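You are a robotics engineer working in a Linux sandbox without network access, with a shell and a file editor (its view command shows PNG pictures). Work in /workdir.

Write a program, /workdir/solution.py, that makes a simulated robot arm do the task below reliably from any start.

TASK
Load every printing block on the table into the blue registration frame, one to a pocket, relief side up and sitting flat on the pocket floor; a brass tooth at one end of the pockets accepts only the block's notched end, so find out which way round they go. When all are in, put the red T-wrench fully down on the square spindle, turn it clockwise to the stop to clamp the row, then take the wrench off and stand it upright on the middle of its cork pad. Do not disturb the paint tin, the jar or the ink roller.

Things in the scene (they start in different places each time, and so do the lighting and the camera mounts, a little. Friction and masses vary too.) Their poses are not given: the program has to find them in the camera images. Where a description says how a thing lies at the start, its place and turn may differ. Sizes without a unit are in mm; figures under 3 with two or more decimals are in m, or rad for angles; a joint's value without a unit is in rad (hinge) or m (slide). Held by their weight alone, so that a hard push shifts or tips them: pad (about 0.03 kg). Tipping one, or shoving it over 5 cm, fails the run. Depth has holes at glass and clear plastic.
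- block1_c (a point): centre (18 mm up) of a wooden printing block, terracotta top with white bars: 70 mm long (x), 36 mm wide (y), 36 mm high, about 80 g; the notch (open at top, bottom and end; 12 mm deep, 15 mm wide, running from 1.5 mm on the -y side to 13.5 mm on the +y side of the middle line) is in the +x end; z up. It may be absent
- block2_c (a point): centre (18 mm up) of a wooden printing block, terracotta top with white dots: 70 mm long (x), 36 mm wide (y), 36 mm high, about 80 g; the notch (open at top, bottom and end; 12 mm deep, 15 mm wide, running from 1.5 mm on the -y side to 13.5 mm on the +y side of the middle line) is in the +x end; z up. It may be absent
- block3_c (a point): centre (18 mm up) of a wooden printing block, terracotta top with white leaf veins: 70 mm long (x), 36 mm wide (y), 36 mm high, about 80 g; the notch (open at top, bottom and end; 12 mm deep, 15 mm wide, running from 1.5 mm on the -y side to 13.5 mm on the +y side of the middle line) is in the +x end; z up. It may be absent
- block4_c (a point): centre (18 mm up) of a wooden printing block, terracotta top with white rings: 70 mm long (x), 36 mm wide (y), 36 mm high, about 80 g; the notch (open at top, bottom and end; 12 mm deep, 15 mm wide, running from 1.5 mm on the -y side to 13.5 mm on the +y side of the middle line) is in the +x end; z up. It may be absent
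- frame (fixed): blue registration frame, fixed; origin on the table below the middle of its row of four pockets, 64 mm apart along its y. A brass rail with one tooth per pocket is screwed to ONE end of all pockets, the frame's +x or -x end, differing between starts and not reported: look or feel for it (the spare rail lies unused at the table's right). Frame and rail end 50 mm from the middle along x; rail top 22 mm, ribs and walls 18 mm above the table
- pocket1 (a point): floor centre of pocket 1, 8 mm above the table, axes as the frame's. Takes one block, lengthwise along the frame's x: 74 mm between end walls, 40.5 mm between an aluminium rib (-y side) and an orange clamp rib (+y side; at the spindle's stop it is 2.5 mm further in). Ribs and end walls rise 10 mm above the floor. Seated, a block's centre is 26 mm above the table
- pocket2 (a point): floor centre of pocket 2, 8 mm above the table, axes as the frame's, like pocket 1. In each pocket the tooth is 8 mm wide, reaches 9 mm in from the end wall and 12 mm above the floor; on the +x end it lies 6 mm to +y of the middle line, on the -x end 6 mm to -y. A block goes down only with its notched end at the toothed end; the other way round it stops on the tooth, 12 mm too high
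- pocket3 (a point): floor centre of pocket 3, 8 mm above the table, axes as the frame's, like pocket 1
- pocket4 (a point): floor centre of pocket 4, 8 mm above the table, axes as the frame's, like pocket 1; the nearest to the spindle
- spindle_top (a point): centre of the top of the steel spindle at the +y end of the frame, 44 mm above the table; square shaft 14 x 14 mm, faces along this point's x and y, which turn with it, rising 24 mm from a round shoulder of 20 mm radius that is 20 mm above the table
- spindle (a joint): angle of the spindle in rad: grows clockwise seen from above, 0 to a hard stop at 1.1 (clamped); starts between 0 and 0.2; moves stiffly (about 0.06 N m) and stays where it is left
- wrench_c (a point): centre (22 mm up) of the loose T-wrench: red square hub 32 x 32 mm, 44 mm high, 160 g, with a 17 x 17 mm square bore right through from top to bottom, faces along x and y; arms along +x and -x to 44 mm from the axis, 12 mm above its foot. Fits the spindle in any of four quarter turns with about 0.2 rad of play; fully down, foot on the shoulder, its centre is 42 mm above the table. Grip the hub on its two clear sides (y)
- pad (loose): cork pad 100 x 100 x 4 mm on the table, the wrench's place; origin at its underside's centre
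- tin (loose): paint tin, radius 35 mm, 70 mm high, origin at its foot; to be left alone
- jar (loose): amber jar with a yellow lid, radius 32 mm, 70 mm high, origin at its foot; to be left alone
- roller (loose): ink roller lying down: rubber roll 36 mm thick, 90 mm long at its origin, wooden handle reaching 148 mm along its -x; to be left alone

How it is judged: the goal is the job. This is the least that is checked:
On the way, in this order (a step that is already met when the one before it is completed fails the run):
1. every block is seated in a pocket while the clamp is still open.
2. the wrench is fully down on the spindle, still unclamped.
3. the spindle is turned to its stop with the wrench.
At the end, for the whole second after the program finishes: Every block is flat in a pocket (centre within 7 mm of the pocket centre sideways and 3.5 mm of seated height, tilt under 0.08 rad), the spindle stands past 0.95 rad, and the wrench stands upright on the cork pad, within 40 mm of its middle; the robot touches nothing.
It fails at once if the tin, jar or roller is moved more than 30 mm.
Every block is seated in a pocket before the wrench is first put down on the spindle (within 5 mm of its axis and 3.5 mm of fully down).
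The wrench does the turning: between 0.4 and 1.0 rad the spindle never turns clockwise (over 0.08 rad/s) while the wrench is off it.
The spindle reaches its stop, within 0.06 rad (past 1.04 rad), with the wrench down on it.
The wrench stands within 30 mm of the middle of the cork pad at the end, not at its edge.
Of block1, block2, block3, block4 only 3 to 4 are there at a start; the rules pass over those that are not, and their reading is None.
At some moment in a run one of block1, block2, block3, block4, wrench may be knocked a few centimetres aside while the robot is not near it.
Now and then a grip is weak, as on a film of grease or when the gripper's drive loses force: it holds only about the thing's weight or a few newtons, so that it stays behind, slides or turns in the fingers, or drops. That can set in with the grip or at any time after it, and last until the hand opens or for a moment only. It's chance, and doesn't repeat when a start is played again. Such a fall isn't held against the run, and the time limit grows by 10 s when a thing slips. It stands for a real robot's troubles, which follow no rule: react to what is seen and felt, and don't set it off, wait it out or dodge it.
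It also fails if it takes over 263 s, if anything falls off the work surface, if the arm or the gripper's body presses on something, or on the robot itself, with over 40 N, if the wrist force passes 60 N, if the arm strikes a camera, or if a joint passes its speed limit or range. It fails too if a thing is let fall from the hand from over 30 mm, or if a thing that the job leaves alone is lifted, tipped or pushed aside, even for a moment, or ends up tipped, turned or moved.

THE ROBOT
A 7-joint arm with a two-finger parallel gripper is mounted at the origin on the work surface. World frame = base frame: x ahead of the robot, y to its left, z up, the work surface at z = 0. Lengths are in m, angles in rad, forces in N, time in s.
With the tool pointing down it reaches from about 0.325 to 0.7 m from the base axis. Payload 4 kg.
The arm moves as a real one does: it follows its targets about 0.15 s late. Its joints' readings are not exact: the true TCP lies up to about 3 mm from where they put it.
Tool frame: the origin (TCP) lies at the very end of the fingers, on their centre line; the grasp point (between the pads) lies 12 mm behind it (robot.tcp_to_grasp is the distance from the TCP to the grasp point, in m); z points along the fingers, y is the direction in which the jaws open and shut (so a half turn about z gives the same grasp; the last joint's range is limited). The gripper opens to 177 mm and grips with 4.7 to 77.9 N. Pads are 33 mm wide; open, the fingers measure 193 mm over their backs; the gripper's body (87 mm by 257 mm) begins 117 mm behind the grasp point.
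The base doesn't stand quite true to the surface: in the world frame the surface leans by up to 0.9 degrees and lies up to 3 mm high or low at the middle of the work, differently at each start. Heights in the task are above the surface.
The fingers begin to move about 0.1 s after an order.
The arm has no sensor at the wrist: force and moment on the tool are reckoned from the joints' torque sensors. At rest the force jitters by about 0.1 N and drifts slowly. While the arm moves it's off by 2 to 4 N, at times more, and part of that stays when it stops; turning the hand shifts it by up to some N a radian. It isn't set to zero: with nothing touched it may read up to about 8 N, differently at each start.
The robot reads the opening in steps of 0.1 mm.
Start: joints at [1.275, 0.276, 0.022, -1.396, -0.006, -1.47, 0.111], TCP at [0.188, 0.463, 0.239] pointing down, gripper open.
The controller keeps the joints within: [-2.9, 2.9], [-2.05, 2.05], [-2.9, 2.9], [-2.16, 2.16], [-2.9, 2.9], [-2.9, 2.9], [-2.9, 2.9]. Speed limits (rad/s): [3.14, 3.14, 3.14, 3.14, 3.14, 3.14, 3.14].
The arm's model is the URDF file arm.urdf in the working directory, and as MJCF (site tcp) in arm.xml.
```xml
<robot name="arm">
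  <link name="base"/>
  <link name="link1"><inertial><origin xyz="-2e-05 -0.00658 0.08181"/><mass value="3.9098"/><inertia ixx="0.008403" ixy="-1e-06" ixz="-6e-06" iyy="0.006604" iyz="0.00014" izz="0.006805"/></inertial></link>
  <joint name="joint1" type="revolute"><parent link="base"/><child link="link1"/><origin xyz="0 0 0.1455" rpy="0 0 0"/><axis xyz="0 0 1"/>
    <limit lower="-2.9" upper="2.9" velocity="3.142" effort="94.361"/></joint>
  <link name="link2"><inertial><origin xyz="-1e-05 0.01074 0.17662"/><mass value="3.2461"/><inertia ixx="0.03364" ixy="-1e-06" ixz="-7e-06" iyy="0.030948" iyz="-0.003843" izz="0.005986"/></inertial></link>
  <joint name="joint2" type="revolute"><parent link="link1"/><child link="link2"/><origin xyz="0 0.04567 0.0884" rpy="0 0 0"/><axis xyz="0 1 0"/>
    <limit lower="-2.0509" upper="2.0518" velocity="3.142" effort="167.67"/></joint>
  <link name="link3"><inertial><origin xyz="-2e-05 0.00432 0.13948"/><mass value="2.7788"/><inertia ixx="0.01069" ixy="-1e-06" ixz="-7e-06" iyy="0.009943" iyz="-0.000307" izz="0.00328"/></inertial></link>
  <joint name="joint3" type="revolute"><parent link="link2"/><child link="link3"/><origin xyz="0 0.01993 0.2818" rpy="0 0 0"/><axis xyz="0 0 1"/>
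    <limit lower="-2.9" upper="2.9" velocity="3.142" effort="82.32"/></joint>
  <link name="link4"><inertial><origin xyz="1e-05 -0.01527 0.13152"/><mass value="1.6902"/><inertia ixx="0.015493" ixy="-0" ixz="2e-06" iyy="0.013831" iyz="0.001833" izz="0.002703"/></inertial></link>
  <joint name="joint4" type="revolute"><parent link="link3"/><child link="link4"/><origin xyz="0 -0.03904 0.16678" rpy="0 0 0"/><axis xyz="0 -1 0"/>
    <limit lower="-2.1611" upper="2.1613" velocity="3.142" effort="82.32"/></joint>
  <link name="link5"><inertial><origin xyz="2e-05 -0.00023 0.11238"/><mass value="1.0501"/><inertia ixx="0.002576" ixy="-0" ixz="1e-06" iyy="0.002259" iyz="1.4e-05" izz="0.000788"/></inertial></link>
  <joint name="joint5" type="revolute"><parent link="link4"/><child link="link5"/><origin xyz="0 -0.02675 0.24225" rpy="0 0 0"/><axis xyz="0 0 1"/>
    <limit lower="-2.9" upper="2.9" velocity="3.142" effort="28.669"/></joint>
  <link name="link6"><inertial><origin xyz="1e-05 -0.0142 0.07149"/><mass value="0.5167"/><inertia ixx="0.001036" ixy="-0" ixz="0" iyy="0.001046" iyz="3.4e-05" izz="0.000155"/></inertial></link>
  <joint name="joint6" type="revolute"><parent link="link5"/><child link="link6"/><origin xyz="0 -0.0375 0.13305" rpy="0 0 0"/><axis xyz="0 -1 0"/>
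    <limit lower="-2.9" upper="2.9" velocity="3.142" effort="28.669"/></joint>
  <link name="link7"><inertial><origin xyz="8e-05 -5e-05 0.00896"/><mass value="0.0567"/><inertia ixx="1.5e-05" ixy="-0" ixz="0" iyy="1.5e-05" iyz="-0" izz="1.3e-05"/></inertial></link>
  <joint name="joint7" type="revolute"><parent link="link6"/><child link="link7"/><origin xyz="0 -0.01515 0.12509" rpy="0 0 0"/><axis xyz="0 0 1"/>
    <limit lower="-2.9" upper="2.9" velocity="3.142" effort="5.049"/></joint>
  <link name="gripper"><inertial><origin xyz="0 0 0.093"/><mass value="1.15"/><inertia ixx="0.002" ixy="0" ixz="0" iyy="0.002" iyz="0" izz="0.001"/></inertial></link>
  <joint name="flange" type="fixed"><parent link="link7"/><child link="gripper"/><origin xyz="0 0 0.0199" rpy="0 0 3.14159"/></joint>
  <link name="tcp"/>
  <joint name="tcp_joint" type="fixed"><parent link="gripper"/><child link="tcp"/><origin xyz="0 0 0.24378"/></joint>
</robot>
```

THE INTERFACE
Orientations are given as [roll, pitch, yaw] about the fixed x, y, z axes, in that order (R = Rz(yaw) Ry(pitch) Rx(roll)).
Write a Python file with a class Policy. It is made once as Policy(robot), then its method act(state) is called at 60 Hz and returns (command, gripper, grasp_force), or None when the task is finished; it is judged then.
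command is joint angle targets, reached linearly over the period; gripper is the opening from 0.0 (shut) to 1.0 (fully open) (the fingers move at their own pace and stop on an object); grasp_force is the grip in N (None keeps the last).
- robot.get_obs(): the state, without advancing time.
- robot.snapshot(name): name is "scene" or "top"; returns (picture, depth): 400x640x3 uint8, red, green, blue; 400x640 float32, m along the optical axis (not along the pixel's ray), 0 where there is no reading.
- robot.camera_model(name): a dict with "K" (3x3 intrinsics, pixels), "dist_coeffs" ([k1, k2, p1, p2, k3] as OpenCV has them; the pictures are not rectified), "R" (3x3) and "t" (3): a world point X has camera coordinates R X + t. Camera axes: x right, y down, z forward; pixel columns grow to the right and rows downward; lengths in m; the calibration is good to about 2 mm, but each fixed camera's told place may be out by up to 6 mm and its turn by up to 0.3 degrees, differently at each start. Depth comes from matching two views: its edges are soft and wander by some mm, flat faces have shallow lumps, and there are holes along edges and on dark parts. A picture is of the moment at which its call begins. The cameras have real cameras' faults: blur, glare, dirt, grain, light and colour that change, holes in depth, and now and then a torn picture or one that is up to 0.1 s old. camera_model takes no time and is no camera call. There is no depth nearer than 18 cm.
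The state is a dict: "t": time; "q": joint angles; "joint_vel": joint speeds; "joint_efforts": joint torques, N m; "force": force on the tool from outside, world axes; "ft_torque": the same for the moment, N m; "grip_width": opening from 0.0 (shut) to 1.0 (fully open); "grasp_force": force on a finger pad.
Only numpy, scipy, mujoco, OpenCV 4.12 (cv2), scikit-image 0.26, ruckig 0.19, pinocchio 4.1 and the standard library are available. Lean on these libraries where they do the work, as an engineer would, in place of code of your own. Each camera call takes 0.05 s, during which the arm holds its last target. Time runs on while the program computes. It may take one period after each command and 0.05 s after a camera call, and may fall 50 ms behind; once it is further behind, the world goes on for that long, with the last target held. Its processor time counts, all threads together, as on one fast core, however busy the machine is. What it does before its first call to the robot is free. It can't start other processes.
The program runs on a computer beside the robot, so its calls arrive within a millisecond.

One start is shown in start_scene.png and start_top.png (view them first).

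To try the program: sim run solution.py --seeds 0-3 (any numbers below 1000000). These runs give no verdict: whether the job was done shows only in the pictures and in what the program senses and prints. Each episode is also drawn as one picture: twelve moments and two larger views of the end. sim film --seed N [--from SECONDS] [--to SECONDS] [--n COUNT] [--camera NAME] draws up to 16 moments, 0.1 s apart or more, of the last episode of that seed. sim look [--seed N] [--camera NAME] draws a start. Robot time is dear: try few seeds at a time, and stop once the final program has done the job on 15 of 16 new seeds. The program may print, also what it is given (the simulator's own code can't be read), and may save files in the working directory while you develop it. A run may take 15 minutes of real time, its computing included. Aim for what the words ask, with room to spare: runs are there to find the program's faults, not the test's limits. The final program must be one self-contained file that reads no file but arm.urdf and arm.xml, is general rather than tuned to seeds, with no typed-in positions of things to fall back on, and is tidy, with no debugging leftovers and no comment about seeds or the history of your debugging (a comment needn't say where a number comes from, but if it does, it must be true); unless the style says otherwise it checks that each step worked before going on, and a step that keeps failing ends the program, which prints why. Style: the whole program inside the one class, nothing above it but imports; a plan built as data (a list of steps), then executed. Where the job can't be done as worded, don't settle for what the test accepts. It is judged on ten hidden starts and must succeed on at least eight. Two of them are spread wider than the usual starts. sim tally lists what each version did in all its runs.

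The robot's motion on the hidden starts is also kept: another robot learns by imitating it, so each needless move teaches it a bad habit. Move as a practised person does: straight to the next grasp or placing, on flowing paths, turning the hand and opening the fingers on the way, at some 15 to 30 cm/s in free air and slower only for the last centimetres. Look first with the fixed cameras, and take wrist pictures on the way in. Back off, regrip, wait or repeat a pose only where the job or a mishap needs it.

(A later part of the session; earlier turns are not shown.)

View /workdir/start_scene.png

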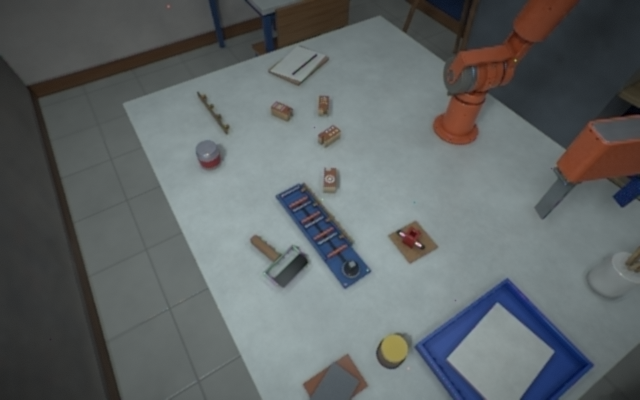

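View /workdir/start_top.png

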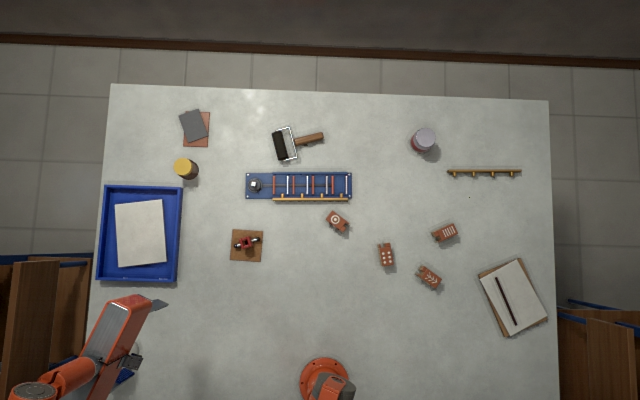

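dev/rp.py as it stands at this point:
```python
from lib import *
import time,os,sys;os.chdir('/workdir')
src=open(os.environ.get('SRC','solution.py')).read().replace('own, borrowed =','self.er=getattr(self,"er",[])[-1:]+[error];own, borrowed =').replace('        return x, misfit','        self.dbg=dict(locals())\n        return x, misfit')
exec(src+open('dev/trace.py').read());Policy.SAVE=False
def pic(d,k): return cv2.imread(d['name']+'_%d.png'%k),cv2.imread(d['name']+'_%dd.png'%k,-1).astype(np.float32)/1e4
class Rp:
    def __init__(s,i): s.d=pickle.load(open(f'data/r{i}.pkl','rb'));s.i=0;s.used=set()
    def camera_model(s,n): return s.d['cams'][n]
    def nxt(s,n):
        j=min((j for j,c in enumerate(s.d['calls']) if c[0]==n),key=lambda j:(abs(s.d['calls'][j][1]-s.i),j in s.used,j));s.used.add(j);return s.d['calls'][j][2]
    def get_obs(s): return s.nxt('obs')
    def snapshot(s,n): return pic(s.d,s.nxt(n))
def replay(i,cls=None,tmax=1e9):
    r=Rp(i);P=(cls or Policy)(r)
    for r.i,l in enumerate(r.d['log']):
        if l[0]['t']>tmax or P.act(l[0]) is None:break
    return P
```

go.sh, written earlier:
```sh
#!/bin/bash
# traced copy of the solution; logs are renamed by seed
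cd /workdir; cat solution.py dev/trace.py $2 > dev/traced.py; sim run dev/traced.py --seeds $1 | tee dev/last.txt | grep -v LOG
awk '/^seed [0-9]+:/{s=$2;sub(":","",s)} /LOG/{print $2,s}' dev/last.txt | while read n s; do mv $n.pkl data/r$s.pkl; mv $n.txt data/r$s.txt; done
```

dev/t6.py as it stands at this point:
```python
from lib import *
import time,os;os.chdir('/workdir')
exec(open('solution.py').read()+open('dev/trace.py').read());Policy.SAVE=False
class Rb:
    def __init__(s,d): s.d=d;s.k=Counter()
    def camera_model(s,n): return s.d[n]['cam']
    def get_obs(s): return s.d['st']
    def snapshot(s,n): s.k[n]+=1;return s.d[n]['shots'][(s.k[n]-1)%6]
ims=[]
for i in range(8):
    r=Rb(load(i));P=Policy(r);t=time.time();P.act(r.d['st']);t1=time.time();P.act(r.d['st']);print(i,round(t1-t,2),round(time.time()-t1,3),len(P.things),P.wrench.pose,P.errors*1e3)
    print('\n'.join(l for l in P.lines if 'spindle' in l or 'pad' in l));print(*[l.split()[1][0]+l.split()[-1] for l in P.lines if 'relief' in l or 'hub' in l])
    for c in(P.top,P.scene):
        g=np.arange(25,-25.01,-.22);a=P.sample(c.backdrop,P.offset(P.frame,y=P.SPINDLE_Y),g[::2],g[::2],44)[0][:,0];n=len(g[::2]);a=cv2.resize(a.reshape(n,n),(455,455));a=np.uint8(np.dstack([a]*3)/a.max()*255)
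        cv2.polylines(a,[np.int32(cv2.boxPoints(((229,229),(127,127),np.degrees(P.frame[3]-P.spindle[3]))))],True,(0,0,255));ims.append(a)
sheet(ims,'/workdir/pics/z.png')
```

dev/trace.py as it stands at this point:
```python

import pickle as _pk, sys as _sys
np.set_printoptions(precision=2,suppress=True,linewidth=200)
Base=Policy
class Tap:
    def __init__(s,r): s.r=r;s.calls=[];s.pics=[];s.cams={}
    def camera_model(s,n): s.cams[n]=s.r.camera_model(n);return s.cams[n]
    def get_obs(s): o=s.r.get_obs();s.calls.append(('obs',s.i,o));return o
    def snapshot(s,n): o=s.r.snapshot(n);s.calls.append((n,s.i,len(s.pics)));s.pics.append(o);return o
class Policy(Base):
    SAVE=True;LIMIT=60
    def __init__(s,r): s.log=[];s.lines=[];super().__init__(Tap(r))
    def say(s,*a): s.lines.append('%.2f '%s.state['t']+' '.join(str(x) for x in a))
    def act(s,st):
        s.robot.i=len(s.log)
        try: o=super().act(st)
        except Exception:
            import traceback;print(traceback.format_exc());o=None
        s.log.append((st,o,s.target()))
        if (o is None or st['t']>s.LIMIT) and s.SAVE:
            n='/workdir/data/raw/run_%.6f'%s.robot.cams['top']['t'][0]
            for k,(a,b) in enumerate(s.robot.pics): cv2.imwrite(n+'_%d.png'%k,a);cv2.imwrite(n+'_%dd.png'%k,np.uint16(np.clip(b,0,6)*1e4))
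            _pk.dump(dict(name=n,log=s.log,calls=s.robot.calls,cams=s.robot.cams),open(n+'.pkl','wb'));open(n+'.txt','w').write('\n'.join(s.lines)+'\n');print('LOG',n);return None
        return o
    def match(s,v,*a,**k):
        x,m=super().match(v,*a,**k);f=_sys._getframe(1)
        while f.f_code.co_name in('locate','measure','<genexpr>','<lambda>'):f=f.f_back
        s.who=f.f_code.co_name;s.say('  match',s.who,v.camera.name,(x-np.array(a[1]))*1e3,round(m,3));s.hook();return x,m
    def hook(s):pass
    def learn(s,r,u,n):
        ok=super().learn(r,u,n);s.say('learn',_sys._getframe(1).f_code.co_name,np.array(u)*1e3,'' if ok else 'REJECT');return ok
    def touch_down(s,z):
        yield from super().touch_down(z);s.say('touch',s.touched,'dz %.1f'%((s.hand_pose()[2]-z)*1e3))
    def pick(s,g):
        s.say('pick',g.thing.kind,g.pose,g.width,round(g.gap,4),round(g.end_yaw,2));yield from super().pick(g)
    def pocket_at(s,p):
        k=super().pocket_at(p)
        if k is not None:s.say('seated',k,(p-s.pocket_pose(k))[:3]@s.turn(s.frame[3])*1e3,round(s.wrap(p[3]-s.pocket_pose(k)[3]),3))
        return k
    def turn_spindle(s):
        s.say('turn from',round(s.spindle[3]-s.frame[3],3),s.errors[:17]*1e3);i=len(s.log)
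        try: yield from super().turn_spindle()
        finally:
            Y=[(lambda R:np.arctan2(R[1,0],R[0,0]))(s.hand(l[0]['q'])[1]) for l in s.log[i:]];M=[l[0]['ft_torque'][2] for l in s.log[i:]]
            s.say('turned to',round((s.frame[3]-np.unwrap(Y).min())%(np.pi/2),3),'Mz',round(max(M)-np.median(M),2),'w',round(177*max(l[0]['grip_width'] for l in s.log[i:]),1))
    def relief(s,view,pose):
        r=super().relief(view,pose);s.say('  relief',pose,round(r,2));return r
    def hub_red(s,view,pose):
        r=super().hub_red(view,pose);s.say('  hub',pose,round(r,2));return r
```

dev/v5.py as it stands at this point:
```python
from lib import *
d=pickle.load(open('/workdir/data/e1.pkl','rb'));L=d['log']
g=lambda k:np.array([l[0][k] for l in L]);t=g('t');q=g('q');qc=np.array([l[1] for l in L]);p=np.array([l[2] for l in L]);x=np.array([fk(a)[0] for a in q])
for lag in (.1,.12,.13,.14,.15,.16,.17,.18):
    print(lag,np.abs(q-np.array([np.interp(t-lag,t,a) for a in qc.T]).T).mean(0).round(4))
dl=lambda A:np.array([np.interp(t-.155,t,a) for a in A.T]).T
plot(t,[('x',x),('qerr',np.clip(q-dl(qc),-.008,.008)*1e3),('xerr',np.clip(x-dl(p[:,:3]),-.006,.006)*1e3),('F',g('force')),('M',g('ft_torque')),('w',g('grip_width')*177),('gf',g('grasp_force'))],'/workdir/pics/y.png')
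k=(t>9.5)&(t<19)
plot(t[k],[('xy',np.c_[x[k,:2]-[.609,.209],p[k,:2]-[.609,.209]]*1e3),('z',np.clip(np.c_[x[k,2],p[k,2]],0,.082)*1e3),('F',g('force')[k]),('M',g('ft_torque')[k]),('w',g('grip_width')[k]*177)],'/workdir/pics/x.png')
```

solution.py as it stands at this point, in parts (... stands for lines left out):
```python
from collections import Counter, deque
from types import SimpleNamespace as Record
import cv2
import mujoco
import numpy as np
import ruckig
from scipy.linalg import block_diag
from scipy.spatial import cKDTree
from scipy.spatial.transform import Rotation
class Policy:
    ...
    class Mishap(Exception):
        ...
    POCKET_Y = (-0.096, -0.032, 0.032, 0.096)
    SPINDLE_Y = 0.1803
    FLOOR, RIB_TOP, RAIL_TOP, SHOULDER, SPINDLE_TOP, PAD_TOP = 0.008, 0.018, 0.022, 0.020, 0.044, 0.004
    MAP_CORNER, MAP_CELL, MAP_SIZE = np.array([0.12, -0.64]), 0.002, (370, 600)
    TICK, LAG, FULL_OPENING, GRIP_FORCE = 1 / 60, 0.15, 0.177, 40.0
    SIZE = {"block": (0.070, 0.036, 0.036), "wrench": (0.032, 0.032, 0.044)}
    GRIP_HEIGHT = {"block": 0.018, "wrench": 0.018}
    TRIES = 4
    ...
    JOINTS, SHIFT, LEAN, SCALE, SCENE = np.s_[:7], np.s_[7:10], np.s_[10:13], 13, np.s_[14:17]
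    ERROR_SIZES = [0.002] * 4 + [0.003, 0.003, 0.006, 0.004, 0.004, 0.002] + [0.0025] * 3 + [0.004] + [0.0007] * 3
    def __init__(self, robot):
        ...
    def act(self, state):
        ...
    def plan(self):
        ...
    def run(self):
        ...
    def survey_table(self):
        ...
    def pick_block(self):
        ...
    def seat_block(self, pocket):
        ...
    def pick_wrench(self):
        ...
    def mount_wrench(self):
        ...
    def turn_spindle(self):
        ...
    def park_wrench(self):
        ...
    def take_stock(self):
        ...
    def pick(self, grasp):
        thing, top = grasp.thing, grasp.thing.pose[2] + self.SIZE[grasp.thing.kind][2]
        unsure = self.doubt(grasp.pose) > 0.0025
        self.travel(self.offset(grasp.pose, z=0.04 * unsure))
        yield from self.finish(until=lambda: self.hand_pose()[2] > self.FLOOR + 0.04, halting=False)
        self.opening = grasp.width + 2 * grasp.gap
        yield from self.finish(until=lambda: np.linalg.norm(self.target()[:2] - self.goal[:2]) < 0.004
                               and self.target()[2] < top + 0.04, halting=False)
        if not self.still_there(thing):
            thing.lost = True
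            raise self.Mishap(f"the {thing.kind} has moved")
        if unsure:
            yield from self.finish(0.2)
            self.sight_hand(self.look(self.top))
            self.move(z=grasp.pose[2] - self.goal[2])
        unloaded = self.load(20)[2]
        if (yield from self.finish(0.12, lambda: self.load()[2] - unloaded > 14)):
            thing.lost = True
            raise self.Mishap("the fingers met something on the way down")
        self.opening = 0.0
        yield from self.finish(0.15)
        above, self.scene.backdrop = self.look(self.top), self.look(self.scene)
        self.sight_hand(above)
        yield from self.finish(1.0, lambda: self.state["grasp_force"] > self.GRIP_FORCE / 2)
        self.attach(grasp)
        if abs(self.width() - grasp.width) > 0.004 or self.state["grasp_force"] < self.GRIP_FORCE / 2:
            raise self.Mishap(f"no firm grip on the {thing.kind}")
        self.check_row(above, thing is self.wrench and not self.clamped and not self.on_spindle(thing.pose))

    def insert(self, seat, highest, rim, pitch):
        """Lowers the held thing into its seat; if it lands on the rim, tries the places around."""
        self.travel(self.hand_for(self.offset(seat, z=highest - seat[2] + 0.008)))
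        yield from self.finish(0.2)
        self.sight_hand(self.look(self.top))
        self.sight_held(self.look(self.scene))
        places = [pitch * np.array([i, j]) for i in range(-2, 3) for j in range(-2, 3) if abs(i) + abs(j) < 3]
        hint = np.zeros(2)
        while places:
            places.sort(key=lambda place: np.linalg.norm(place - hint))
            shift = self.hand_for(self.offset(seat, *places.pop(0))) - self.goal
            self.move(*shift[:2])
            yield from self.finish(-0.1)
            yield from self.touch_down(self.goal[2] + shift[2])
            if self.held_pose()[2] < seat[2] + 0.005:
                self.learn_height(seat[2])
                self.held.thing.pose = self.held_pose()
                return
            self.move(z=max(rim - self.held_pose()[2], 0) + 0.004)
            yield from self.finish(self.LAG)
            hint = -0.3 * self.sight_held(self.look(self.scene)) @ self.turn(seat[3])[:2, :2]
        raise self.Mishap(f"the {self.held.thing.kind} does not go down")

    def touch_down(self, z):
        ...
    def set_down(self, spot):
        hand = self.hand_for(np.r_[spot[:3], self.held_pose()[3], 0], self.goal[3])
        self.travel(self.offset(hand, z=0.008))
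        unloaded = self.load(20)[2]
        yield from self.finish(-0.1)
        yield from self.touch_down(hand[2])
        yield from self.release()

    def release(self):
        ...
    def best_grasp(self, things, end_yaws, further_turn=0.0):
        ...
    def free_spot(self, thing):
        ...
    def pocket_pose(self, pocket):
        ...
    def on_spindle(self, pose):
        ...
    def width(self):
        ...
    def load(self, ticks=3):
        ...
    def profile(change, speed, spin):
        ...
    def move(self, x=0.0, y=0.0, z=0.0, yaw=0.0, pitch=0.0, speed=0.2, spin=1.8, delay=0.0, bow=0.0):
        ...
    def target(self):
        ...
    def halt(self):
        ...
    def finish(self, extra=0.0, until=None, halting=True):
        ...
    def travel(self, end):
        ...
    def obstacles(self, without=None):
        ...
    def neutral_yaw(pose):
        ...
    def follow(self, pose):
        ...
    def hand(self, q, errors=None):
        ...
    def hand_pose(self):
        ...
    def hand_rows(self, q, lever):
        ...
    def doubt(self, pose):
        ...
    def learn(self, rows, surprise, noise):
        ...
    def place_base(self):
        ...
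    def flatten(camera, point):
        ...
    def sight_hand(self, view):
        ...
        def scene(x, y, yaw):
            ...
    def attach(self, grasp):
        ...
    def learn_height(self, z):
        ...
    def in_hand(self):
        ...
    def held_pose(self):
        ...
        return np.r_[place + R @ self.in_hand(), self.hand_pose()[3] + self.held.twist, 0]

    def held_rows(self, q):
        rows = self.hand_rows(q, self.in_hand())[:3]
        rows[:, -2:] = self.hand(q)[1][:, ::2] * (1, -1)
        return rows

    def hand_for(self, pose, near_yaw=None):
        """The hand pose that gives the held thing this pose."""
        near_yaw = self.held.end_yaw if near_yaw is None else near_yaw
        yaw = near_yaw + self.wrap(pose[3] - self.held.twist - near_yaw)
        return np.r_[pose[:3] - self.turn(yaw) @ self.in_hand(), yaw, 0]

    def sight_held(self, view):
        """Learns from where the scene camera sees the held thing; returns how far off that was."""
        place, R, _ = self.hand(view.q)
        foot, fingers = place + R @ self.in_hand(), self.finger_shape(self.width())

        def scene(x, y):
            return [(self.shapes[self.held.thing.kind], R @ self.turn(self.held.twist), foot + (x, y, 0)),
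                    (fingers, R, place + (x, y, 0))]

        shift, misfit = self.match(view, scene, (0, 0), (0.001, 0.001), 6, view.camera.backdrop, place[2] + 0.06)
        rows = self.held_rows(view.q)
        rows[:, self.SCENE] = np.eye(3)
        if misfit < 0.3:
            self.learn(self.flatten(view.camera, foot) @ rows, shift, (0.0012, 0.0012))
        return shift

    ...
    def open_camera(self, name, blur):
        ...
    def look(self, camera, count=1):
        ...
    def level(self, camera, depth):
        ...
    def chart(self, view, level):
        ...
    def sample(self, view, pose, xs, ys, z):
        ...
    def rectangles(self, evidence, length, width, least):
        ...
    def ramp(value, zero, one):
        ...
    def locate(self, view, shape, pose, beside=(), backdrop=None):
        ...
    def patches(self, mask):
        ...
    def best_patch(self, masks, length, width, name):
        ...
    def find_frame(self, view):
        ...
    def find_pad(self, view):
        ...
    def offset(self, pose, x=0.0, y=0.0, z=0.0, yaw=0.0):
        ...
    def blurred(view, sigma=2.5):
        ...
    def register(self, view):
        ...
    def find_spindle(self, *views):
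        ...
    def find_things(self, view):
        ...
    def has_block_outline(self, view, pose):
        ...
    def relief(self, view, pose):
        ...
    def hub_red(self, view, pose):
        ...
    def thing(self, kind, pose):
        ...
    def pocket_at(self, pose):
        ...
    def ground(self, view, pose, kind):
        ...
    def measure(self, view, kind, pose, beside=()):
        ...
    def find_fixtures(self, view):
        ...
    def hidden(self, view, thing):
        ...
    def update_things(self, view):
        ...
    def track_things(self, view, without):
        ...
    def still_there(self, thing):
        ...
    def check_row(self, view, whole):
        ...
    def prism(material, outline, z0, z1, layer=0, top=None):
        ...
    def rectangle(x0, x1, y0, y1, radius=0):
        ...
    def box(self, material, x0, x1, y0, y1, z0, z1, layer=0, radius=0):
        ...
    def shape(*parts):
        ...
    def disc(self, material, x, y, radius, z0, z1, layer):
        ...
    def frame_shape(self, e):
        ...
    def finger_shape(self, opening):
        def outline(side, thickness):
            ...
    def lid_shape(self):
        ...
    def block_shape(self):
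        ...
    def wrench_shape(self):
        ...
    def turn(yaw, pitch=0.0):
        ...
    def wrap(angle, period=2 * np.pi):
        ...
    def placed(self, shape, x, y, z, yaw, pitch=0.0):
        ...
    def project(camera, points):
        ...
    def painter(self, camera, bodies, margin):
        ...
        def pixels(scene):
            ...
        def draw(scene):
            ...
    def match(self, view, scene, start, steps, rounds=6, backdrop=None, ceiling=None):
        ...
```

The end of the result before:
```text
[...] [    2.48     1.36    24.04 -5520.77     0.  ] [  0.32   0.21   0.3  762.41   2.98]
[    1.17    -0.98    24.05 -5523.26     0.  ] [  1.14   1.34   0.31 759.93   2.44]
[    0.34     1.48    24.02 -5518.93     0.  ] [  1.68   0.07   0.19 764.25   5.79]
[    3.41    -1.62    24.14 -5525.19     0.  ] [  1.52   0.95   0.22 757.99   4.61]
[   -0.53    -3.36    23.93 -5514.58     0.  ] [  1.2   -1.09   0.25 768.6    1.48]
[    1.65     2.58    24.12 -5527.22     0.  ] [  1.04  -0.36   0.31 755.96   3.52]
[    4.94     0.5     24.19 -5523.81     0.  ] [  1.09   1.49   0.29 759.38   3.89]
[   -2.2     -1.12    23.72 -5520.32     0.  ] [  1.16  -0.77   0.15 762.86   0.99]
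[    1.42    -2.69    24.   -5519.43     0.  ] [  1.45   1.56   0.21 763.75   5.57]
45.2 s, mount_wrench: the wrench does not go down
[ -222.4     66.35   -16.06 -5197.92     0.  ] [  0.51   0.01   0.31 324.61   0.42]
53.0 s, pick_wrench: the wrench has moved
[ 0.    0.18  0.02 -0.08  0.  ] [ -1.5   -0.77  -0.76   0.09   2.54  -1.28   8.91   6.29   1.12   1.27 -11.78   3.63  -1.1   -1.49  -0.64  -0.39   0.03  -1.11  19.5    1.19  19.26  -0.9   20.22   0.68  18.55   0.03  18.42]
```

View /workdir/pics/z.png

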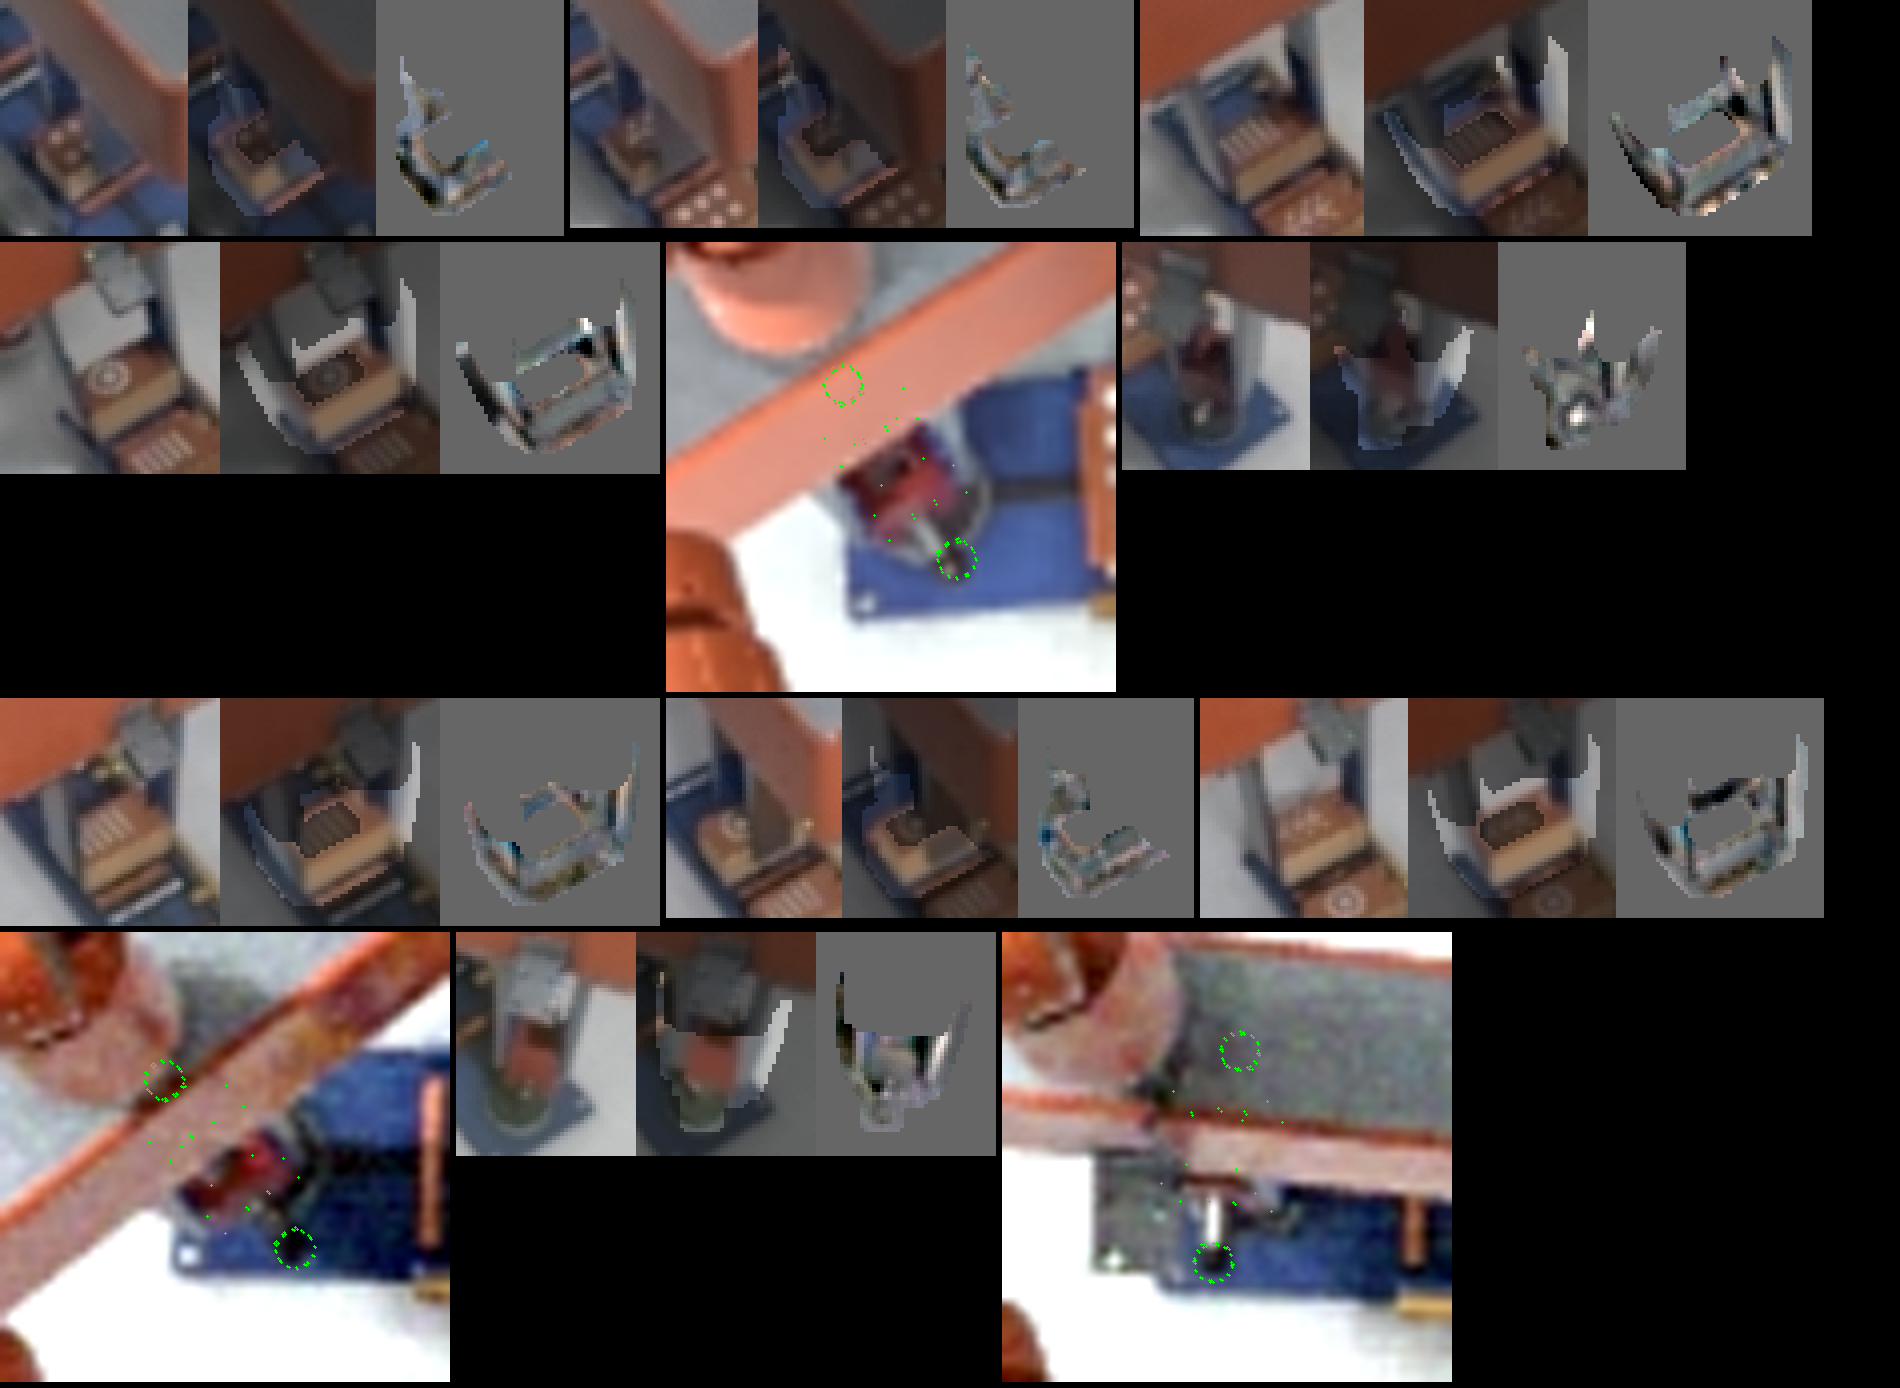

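```bash
cd /workdir; python3 - <<'E'
s=open('solution.py').read()
a=s.index('    def hand_for');b=s.index('    def sight_held')
s=s[:a]+'''    def hand_for(self, pose):
        """The hand pose that brings the held thing's foot to this place."""
        return np.r_[pose[:3] - self.turn(self.held.end_yaw) @ self.in_hand(), self.held.end_yaw, 0]

'''+s[b:]
s=s.replace('''        hand = self.hand_for(np.r_[spot[:3], self.held_pose()[3], 0], self.goal[3])
        self.travel(self.offset(hand, z=0.008))
        unloaded = self.load(20)[2]
''','''        self.held.end_yaw = np.clip(self.goal[3], self.neutral_yaw(spot) - 2.7, self.neutral_yaw(spot) + 2.7)
        hand = self.hand_for(spot)
        self.travel(self.offset(hand, z=0.008))
''')
s=s.replace("above, self.scene.backdrop = self.look","above, grasp.backdrop = self.look").replace("6, view.camera.backdrop, place[2] + 0.06)","6, self.held.backdrop, place[2] + 0.06)").replace("(0.0012, 0.0012)","(0.002, 0.002)")
s=s.replace('''            hint = -0.3 * self.sight_held(self.look(self.scene)) @ self.turn(seat[3])[:2, :2]
''','').replace('''        hint = np.zeros(2)
        while places:
            places.sort(key=lambda place: np.linalg.norm(place - hint))
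            shift = self.hand_for(self.offset(seat, *places.pop(0))) - self.goal''','''        for place in sorted(places, key=np.linalg.norm):
            shift = self.hand_for(self.offset(seat, *place)) - self.goal''')
open('solution.py','w').write(s)
t=open('dev/trace.py').read()
t=t.replace("'dz %.1f'%((s.hand_pose()[2]-z)*1e3))","'dz %.1f'%((s.hand_pose()[2]-z)*1e3),(s.hand_pose()-s.goal)*1e3)")
open('dev/trace.py','w').write(t)
E
dev/go.sh 3-5; for i in 3 4 5; do echo == $i; grep -v -e find_ -e relief -e hub -e track -e 'match check' -e 'learn sight' -e 'learn learn' data/r$i.txt; done
cat > dev/t8.py <<'E'
from rp import *
H=[]
class Q(Policy):
    def act(s,st):
        o=super().act(st);H.append(np.r_[st['t'],s.hand_pose(),s.target()]);return o
P=replay(int(sys.argv[1]),Q);H=np.array(H);L=P.robot.r.d['log'][:len(H)];t=H[:,0];k=(t>float(sys.argv[2]))&(t<float(sys.argv[3]))
g=lambda n:np.array([l[0][n] for l in L])[k]
dl=np.array([np.interp(t-.155,t,a) for a in H[:,6:9].T]).T
x=np.array([fk(q)[0] for q in g('q')]);v=np.gradient(x,t[k],axis=0)
plot(t[k],[('z',H[k,3]),('speed',np.c_[np.linalg.norm(v,axis=1),abs(g('joint_vel')[:,6])/10]),('err',np.clip((H[:,1:4]-dl)[k]*1e3,-3,3)),('F',g('force')),('M',g('ft_torque')),('w',np.c_[np.minimum(g('grip_width')*177,100),g('grasp_force')])],'pics/y.png')
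E
cd dev; OMP_NUM_THREADS=1 python3 t8.py 5 0 60
```

View /workdir/pics/y.png

```text
seed 3: ran (42.92 s, 1.37 s of it while the program computed)
  peaks (forces smoothed over 0.04 s; joint_speed as a share of its limit): {'wrist_N': 16.07, 'joint_speed': 0.64}
  printed:
    Done: the blocks are clamped and the wrench is on its pad.
seed 4: ran (61.98 s, 2.13 s of it while the program computed)
  peaks (forces smoothed over 0.04 s; joint_speed as a share of its limit): {'wrist_N': 19.04, 'joint_speed': 0.69}
  printed:
    43.6 s, seat_block: the block does not go down
seed 5: ran (61.89 s, 1.64 s of it while the program computed)
  peaks (forces smoothed over 0.04 s; joint_speed as a share of its limit): {'wrist_N': 14.94, 'joint_speed': 0.64}
  printed:
    29.4 s, turn_spindle: the spindle's stop was not felt where it should be
    58.7 s, mount_wrench: the wrench does not go down
seed 3 drawn, picture: /workdir/pics/film_17_3.png
seed 4 drawn, picture: /workdir/pics/film_17_4.png
seed 5 drawn, picture: /workdir/pics/film_17_5.png
3 run
== 3
0.00   match survey_table top [-0.71 -0.34 -5.48] 0.054
0.00   match register scene [1.38 6.46] 0.021
0.00   match register scene [ 0.26  0.67 -0.55] 0.023
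0.00   match sight_hand top [  3.33   0.54 -10.47] 0.107
0.00   match sight_hand top [ 0.08  0.03 -4.61] 0.107
1.11 pick block [ 0.55 -0.04  0.02  0.7   0.  ] 0.07 0.011 1.57
3.49   match still_there scene [ 2.53  0.33 41.75] 0.051
3.91   match sight_hand top [-2.24  0.48 18.8 ] 0.309
3.91   match sight_hand top [  1.89   0.05 -18.77] 0.061
4.86   match sight_hand top [ 0.06 -0.33  0.52] 0.068
4.97 learn attach [ -0.07 -18.28] 
6.54   match sight_hand top [ 0.09  0.22 -1.14] 0.144
6.54   match sight_held scene [-0.01  2.38] 0.05
7.74 touch True dz 0.2 [0.28 0.1  0.41 0.31 0.15]
7.89 pick block [ 0.54 -0.21  0.02  0.22  0.  ] 0.07 0.011 1.57
9.54   match still_there scene [ 1.72  2.74 20.9 ] 0.073
10.29   match sight_hand top [ 0.14 -0.42 -2.49] 0.059
10.41 learn attach [ -1.41 -18.38] 
10.41 seated 3 [-1.04  0.82  0.  ] -0.001
10.41 learn check_row [-1.37  0.76] 
12.43   match sight_hand top [ 0.67 -0.07  2.48] 0.114
12.43   match sight_held scene [ 0.98 -0.4 ] 0.05
13.59 touch True dz 0.0 [-0.02 -0.1   0.34 -0.01  0.62]
13.74 pick block [ 0.47 -0.35  0.02  1.7   0.  ] 0.036 0.011 0.0
15.71   match still_there scene [  2.41  -0.91 -13.32] 0.18
16.46   match sight_hand top [ 0.23 -0.36 -2.93] 0.024
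16.57 learn attach [ -0.64 -18.38] 
16.57 seated 2 [-0.75 -0.75  0.  ] -0.006
16.57 learn check_row [-0.75 -0.55] 
18.98   match sight_hand top [-0.21  0.14 -1.06] 0.173
18.98   match sight_held scene [0.68 1.  ] 0.037
20.16 touch True dz -0.3 [ 0.12 -0.01  0.35  0.44 -0.18]
20.31 pick block [ 0.38 -0.42  0.02 -1.25  0.  ] 0.036 0.011 0.0
22.48   match still_there scene [  4.42  -0.09 -97.24] 0.024
23.24   match sight_hand top [-0.08 -0.23 -1.12] 0.042
23.36 learn attach [  0.21 -18.31] 
23.36 seated 1 [-0.02  0.06  0.  ] 0.008
23.36 learn check_row [-0.15  0.08] 
25.89   match sight_hand top [ 0.12  0.18 -3.86] 0.183
25.89   match sight_held scene [1.15 1.6 ] 0.05
27.11 touch True dz -0.5 [ 0.01 -0.05  0.33  0.16 -0.03]
27.26 pick wrench [0.45 0.32 0.02 0.65 0.  ] 0.032 0.011 1.42
29.52   match still_there scene [ 1.4  -2.23 29.06] 0.033
30.36   match sight_hand top [-0.28  0.06 -2.94] 0.034
30.48 learn attach [ -0.23 -18.2 ] 
30.48 seated 0 [ 1.17 -0.36  0.  ] -0.006
30.48 learn check_row [ 1.11 -0.33] 
30.48 seated 1 [-0.02  0.04  0.  ] 0.006
30.48 seated 2 [-0.92 -0.69  0.  ] -0.005
30.48 seated 3 [-1.07  0.87  0.  ] 0.002
32.36   match sight_hand top [-0.17  0.43 -0.6 ] 0.077
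32.36   match sight_held scene [-0.   -1.78] 0.017
33.11 touch True dz 23.3 [ 1.05  0.77  0.18  1.39 -0.56]
34.94 touch True dz -0.2 [ 0.19 -0.31  0.36 -0.48  0.22]
34.94 turn from -0.153 [-0.58  0.16 -1.27 -1.16  0.74 -3.3  10.06  1.05 -3.47  1.86 -4.27 15.95 -0.66 -0.29  0.35  0.2  -0.27]
37.59 turned to 1.492 Mz 0.7 w 31.8
39.91 touch True dz -0.1 [ 0.13  0.56  0.32 -0.51 -0.92]
41.04   match still_there scene [ 1.11 -1.28  1.9 ] 0.023
== 4
0.00   match survey_table top [ -4.48  -2.31 -39.41] 0.056
0.00   match register scene [-0.92 -2.54] 0.028
0.00   match register scene [-0.27  0.3   2.33] 0.036
0.00   match sight_hand top [ -1.22   2.1  -70.14] 0.175
0.00   match sight_hand top [ 1.54 -3.12 25.18] 0.209
1.35 pick block [ 0.53 -0.07  0.02  1.24  0.  ] 0.07 0.011 -1.46
3.82   match still_there scene [  1.02  -0.25 -47.37] 0.04
4.22   match sight_hand top [ -5.6   -1.47 -10.28] 0.368
4.22   match sight_hand top [-0.55  0.43 -7.42] 0.058
5.17   match sight_hand top [-0.1   0.03 -3.43] 0.073
5.28 learn attach [ -0.04 -18.15] 
7.78   match sight_hand top [-0.84 -1.45 -2.3 ] 0.104
7.78   match sight_held scene [4.2  4.89] 0.145
9.05 touch True dz 0.9 [ 0.26 -0.31  0.3   3.99 -1.01]
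9.20 pick block [ 0.56 -0.3   0.02 -0.32  0.  ] 0.036 0.011 0.11
11.13   match still_there scene [-0.58 -3.3  78.75] 0.061
11.88   match sight_hand top [-0.14  0.29  2.93] 0.02
12.00 learn attach [  0.12 -18.1 ] 
12.00 seated 3 [-0.12 -1.7   0.  ] -0.005
12.00 learn check_row [ 0.17 -0.78] 
14.27   match sight_hand top [ 0.33 -0.63  0.27] 0.069
14.27   match sight_held scene [1.95 1.07] 0.077
15.45 touch True dz -0.1 [ 0.14  0.2   0.31 -0.11 -0.43]
15.60 pick block [ 0.44 -0.16  0.02 -1.03  0.  ] 0.07 0.011 1.69
17.18   match still_there scene [ 2.47  0.91 26.5 ] 0.035
17.93   match sight_hand top [ 0.31 -0.42 -5.07] 0.059
18.05 learn attach [ -0.51 -18.49] 
18.05 seated 2 [ 0.23 -0.31  0.  ] -0.007
18.05 learn check_row [ 0.25 -0.5 ] 
20.73   match sight_hand top [-0.16 -0.47  2.62] 0.097
20.73   match sight_held scene [4.55 5.6 ] 0.104
21.95 touch True dz 0.3 [0.01 0.48 0.34 0.71 0.15]
22.10 pick block [ 0.53 -0.42  0.02  1.34  0.  ] 0.07 0.011 -1.46
24.03   match still_there scene [ 1.18 -2.16 71.18] 0.035
24.80   match sight_hand top [-0.06  0.27 -0.38] 0.08
24.92 learn attach [  0.08 -18.23] 
24.92 seated 1 [-0.26 -0.33  0.  ] 0.015
24.92 learn check_row [-0.19 -0.87] 
27.67   match sight_hand top [ 0.02 -0.02  1.1 ] 0.057
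27.67   match sight_held scene [1.42 4.59] 0.164
28.68 touch True dz 5.2 [-0.04  0.06  0.29  0.2  -0.47]
29.77 touch True dz 15.0 [ 1.11 -0.15  0.35  0.32 -1.41]
30.92 touch True dz 11.5 [ 0.49 -0.36 -1.65 -0.41 -0.52]
32.05 touch True dz 15.8 [ 1.07 -0.68  0.03  1.29 -0.41]
33.55 touch True dz 5.2 [ 0.6   0.46  0.31 -0.11 -1.7 ]
34.67 touch True dz 15.0 [-0.09 -3.1   0.37 -4.62 -1.69]
35.82 touch True dz 15.4 [ 0.53 -1.45  0.11 -1.59 -0.63]
37.13 touch True dz 13.6 [ 0.91  0.58  0.35  1.17 -0.86]
38.23 touch True dz 16.1 [-0.07 -1.66  0.19 -4.69 -0.8 ]
39.47 touch True dz 15.1 [ 1.59  1.99  0.26  5.21 -1.2 ]
40.58 touch True dz 16.6 [-0.38 -0.28  0.35 -5.38  0.01]
41.85 touch True dz 16.1 [ 1.17 -0.63  0.31 -1.35 -0.43]
43.13 touch True dz 14.5 [ 0.66  2.06  0.1   2.26 -0.63]
45.38 touch True dz 4.8 [ 0.7  -0.48  0.27  0.55 -2.  ]
47.95 seated 1 [ 0.2  -0.61  0.  ] 0.016
47.95 seated 3 [-0.09 -1.76  0.  ] -0.0
47.95 seated 2 [ 0.16 -0.09  0.  ] -0.006
47.95 pick block [ 0.53 -0.15  0.02  0.11  0.  ] 0.036 0.011 0.11
49.94   match still_there scene [ 1.18 -1.99  2.94] 0.034
50.71   match sight_hand top [ 0.05 -0.34 -0.79] 0.036
50.83 learn attach [ -0.1  -18.28] 
52.52   match sight_hand top [0.19 0.02 3.22] 0.085
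52.52   match sight_held scene [ 1.39 -0.57] 0.178
53.71 touch True dz 0.2 [ 0.18  0.06  0.38 -0.12 -0.62]
53.86 pick wrench [ 0.53  0.25  0.02 -0.25  0.  ] 0.032 0.011 -0.0
55.83   match still_there scene [1.91 3.54 8.83] 0.051
56.66   match sight_hand top [0.1  0.19 0.14] 0.044
56.77 learn attach [  0.02 -18.34] 
56.77 seated 0 [ 0.57 -0.41  0.  ] -0.012
56.77 learn check_row [ 0.41 -0.38] 
56.77 seated 2 [ 0.18 -0.19  0.  ] -0.006
56.77 seated 1 [ 0.14 -0.66  0.  ] 0.016
56.77 seated 3 [-0.07 -1.75  0.  ] -0.001
58.27   match sight_hand top [ 0.66 -0.71 -7.33] 0.173
58.27   match sight_held scene [0.95 3.13] 0.012
59.01 touch True dz 23.7 [ 0.85  0.12  0.23  1.63 -2.64]
== 5
0.00   match survey_table top [ 0.42 -1.07  0.81] 0.033
0.00   match register scene [ 3.1  -1.93] 0.029
0.00   match register scene [0.41 0.75 5.65] 0.047
0.00   match sight_hand top [  3.44  -2.02 -22.01] 0.311
0.00   match sight_hand top [ 0.9   0.04 -0.12] 0.391
0.96 pick block [ 0.47 -0.08  0.02  1.72  0.  ] 0.036 0.011 0.16
3.36   match still_there scene [ 1.61  0.91 12.43] 0.025
3.76   match sight_hand top [  0.17  -0.18 -14.06] 0.237
3.76   match sight_hand top [ 0.18  0.16 -0.31] 0.035
4.71   match sight_hand top [-0.14 -0.08 -3.61] 0.033
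4.83 learn attach [  0.31 -18.2 ] 
6.72   match sight_hand top [-0.6  -0.3  -5.18] 0.064
6.72   match sight_held scene [-2.71 -1.13] 0.177
7.94 touch True dz 0.4 [ 0.23 -0.1   0.37  0.62 -0.48]
8.09 pick block [ 0.51 -0.3   0.02 -0.54  0.  ] 0.036 0.011 0.16
9.96   match still_there scene [  -0.47   -2.43 -132.19] 0.05
10.71   match sight_hand top [ 0.31  0.31 -4.1 ] 0.023
10.82 learn attach [ -0.23 -17.94] 
10.82 seated 2 [ 0.28 -0.43  0.  ] 0.001
10.82 learn check_row [ 0.39 -0.24] 
13.06   match sight_hand top [ 0.26 -0.12 -2.99] 0.057
13.06   match sight_held scene [1.11 0.86] 0.051
14.26 touch True dz 0.1 [ 0.23  0.09  0.35  0.21 -0.56]
14.41 pick block [ 0.62 -0.24  0.02  1.21  0.  ] 0.07 0.011 -1.41
15.78   match still_there scene [ 2.29 -0.79  9.56] 0.046
16.52   match sight_hand top [-0.69 -0.02  2.3 ] 0.042
16.64 learn attach [ -0.6  -18.31] 
16.64 seated 1 [ 2.06 -0.29  0.  ] -0.001
16.64 learn check_row [ 1.75 -0.02] 
19.24   match sight_hand top [-0.17  0.2  -0.  ] 0.03
19.24   match sight_held scene [-0.1   2.07] 0.06
20.43 touch True dz 0.0 [ 0.14  0.07  0.37  0.24 -0.06]
20.57 pick wrench [ 0.47  0.38  0.02 -0.45  0.  ] 0.032 0.011 0.04
22.89   match still_there scene [  3.47  -0.32 -44.76] 0.04
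23.73   match sight_hand top [-0.41 -0.99  4.26] 0.083
23.84 learn attach [ -0.42 -17.84] 
23.84 seated 1 [ 2.33 -0.47  0.  ] -0.0
23.84 seated 0 [0.65 0.99 0.  ] -0.009
23.84 learn check_row [0.37 0.81] 
23.84 seated 2 [ 0.32 -0.47  0.  ] 0.003
25.69   match sight_hand top [ 0.18 -0.68 -5.  ] 0.218
25.69   match sight_held scene [ 0.03 -1.53] 0.113
27.21 touch True dz -0.0 [ 0.1  -0.07  0.37 -0.21 -0.23]
27.21 turn from -0.122 [ -1.36   0.5   -0.79  -1.48   2.38   0.06   9.78  -0.74   1.51  -0.16 -12.4   -1.38  -5.07  -3.57  -0.21  -0.08   0.05]
29.36 turned to 1.491 Mz 0.6 w 31.8
32.09 seated 0 [0.09 0.37 0.  ] -0.009
32.09 seated 1 [ 2.45 -0.43  0.  ] -0.005
32.09 seated 2 [-0.29 -0.04  0.  ] -0.003
32.09 pick wrench [ 0.63  0.18  0.03 -1.19  0.  ] 0.032 0.004 0.04
34.32   match still_there scene [-3.42 -4.93 27.03] 0.031
35.13   match sight_hand top [-0.47 -0.19  1.1 ] 0.04
35.25 learn attach [  1.47 -18.3 ] 
35.25 seated 1 [1.59 0.23 0.  ] -0.002
35.25 seated 0 [1.05 0.4  0.  ] -0.006
35.25 seated 2 [ 0.4  -0.27  0.  ] 0.004
37.03   match sight_hand top [ 0.   -0.66 -2.11] 0.195
37.03   match sight_held scene [4.25 1.59] 0.318
38.15 touch True dz 11.4 [ 0.11 -0.28  0.1   0.22 -0.46]
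39.75 touch True dz 11.6 [ 0.47 -0.58  0.29 -0.14 -1.56]
41.38 touch True dz 11.5 [ 0.45  0.19  0.17  0.19 -1.39]
43.05 touch True dz 11.7 [ 0.39  0.29  0.25 -1.26 -1.37]
44.65 touch True dz 11.7 [ 0.37  0.11  0.29  0.1  -1.08]
46.30 touch True dz 11.7 [ 0.38 -0.14  0.34  1.35 -1.5 ]
47.95 touch True dz 11.7 [ 0.45  0.13  0.27  0.25 -1.4 ]
49.63 touch True dz 11.7 [ 0.43  0.07  0.28  0.16 -1.11]
51.28 touch True dz 11.7 [ 0.45 -0.07  0.27  0.11 -1.35]
52.98 touch True dz 11.7 [ 0.3   0.17  0.25 -0.2  -1.61]
54.67 touch True dz 11.7 [ 0.42 -0.06  0.22 -0.27 -0.99]
56.38 touch True dz 11.8 [ 0.42 -0.03  0.24 -6.15 -1.28]
58.07 touch True dz 11.7 [ 0.42 -0.14  0.25 -0.11 -1.06]
29.4 s, turn_spindle: the spindle's stop was not felt where it should be
58.7 s, mount_wrench: the wrench does not go down
```

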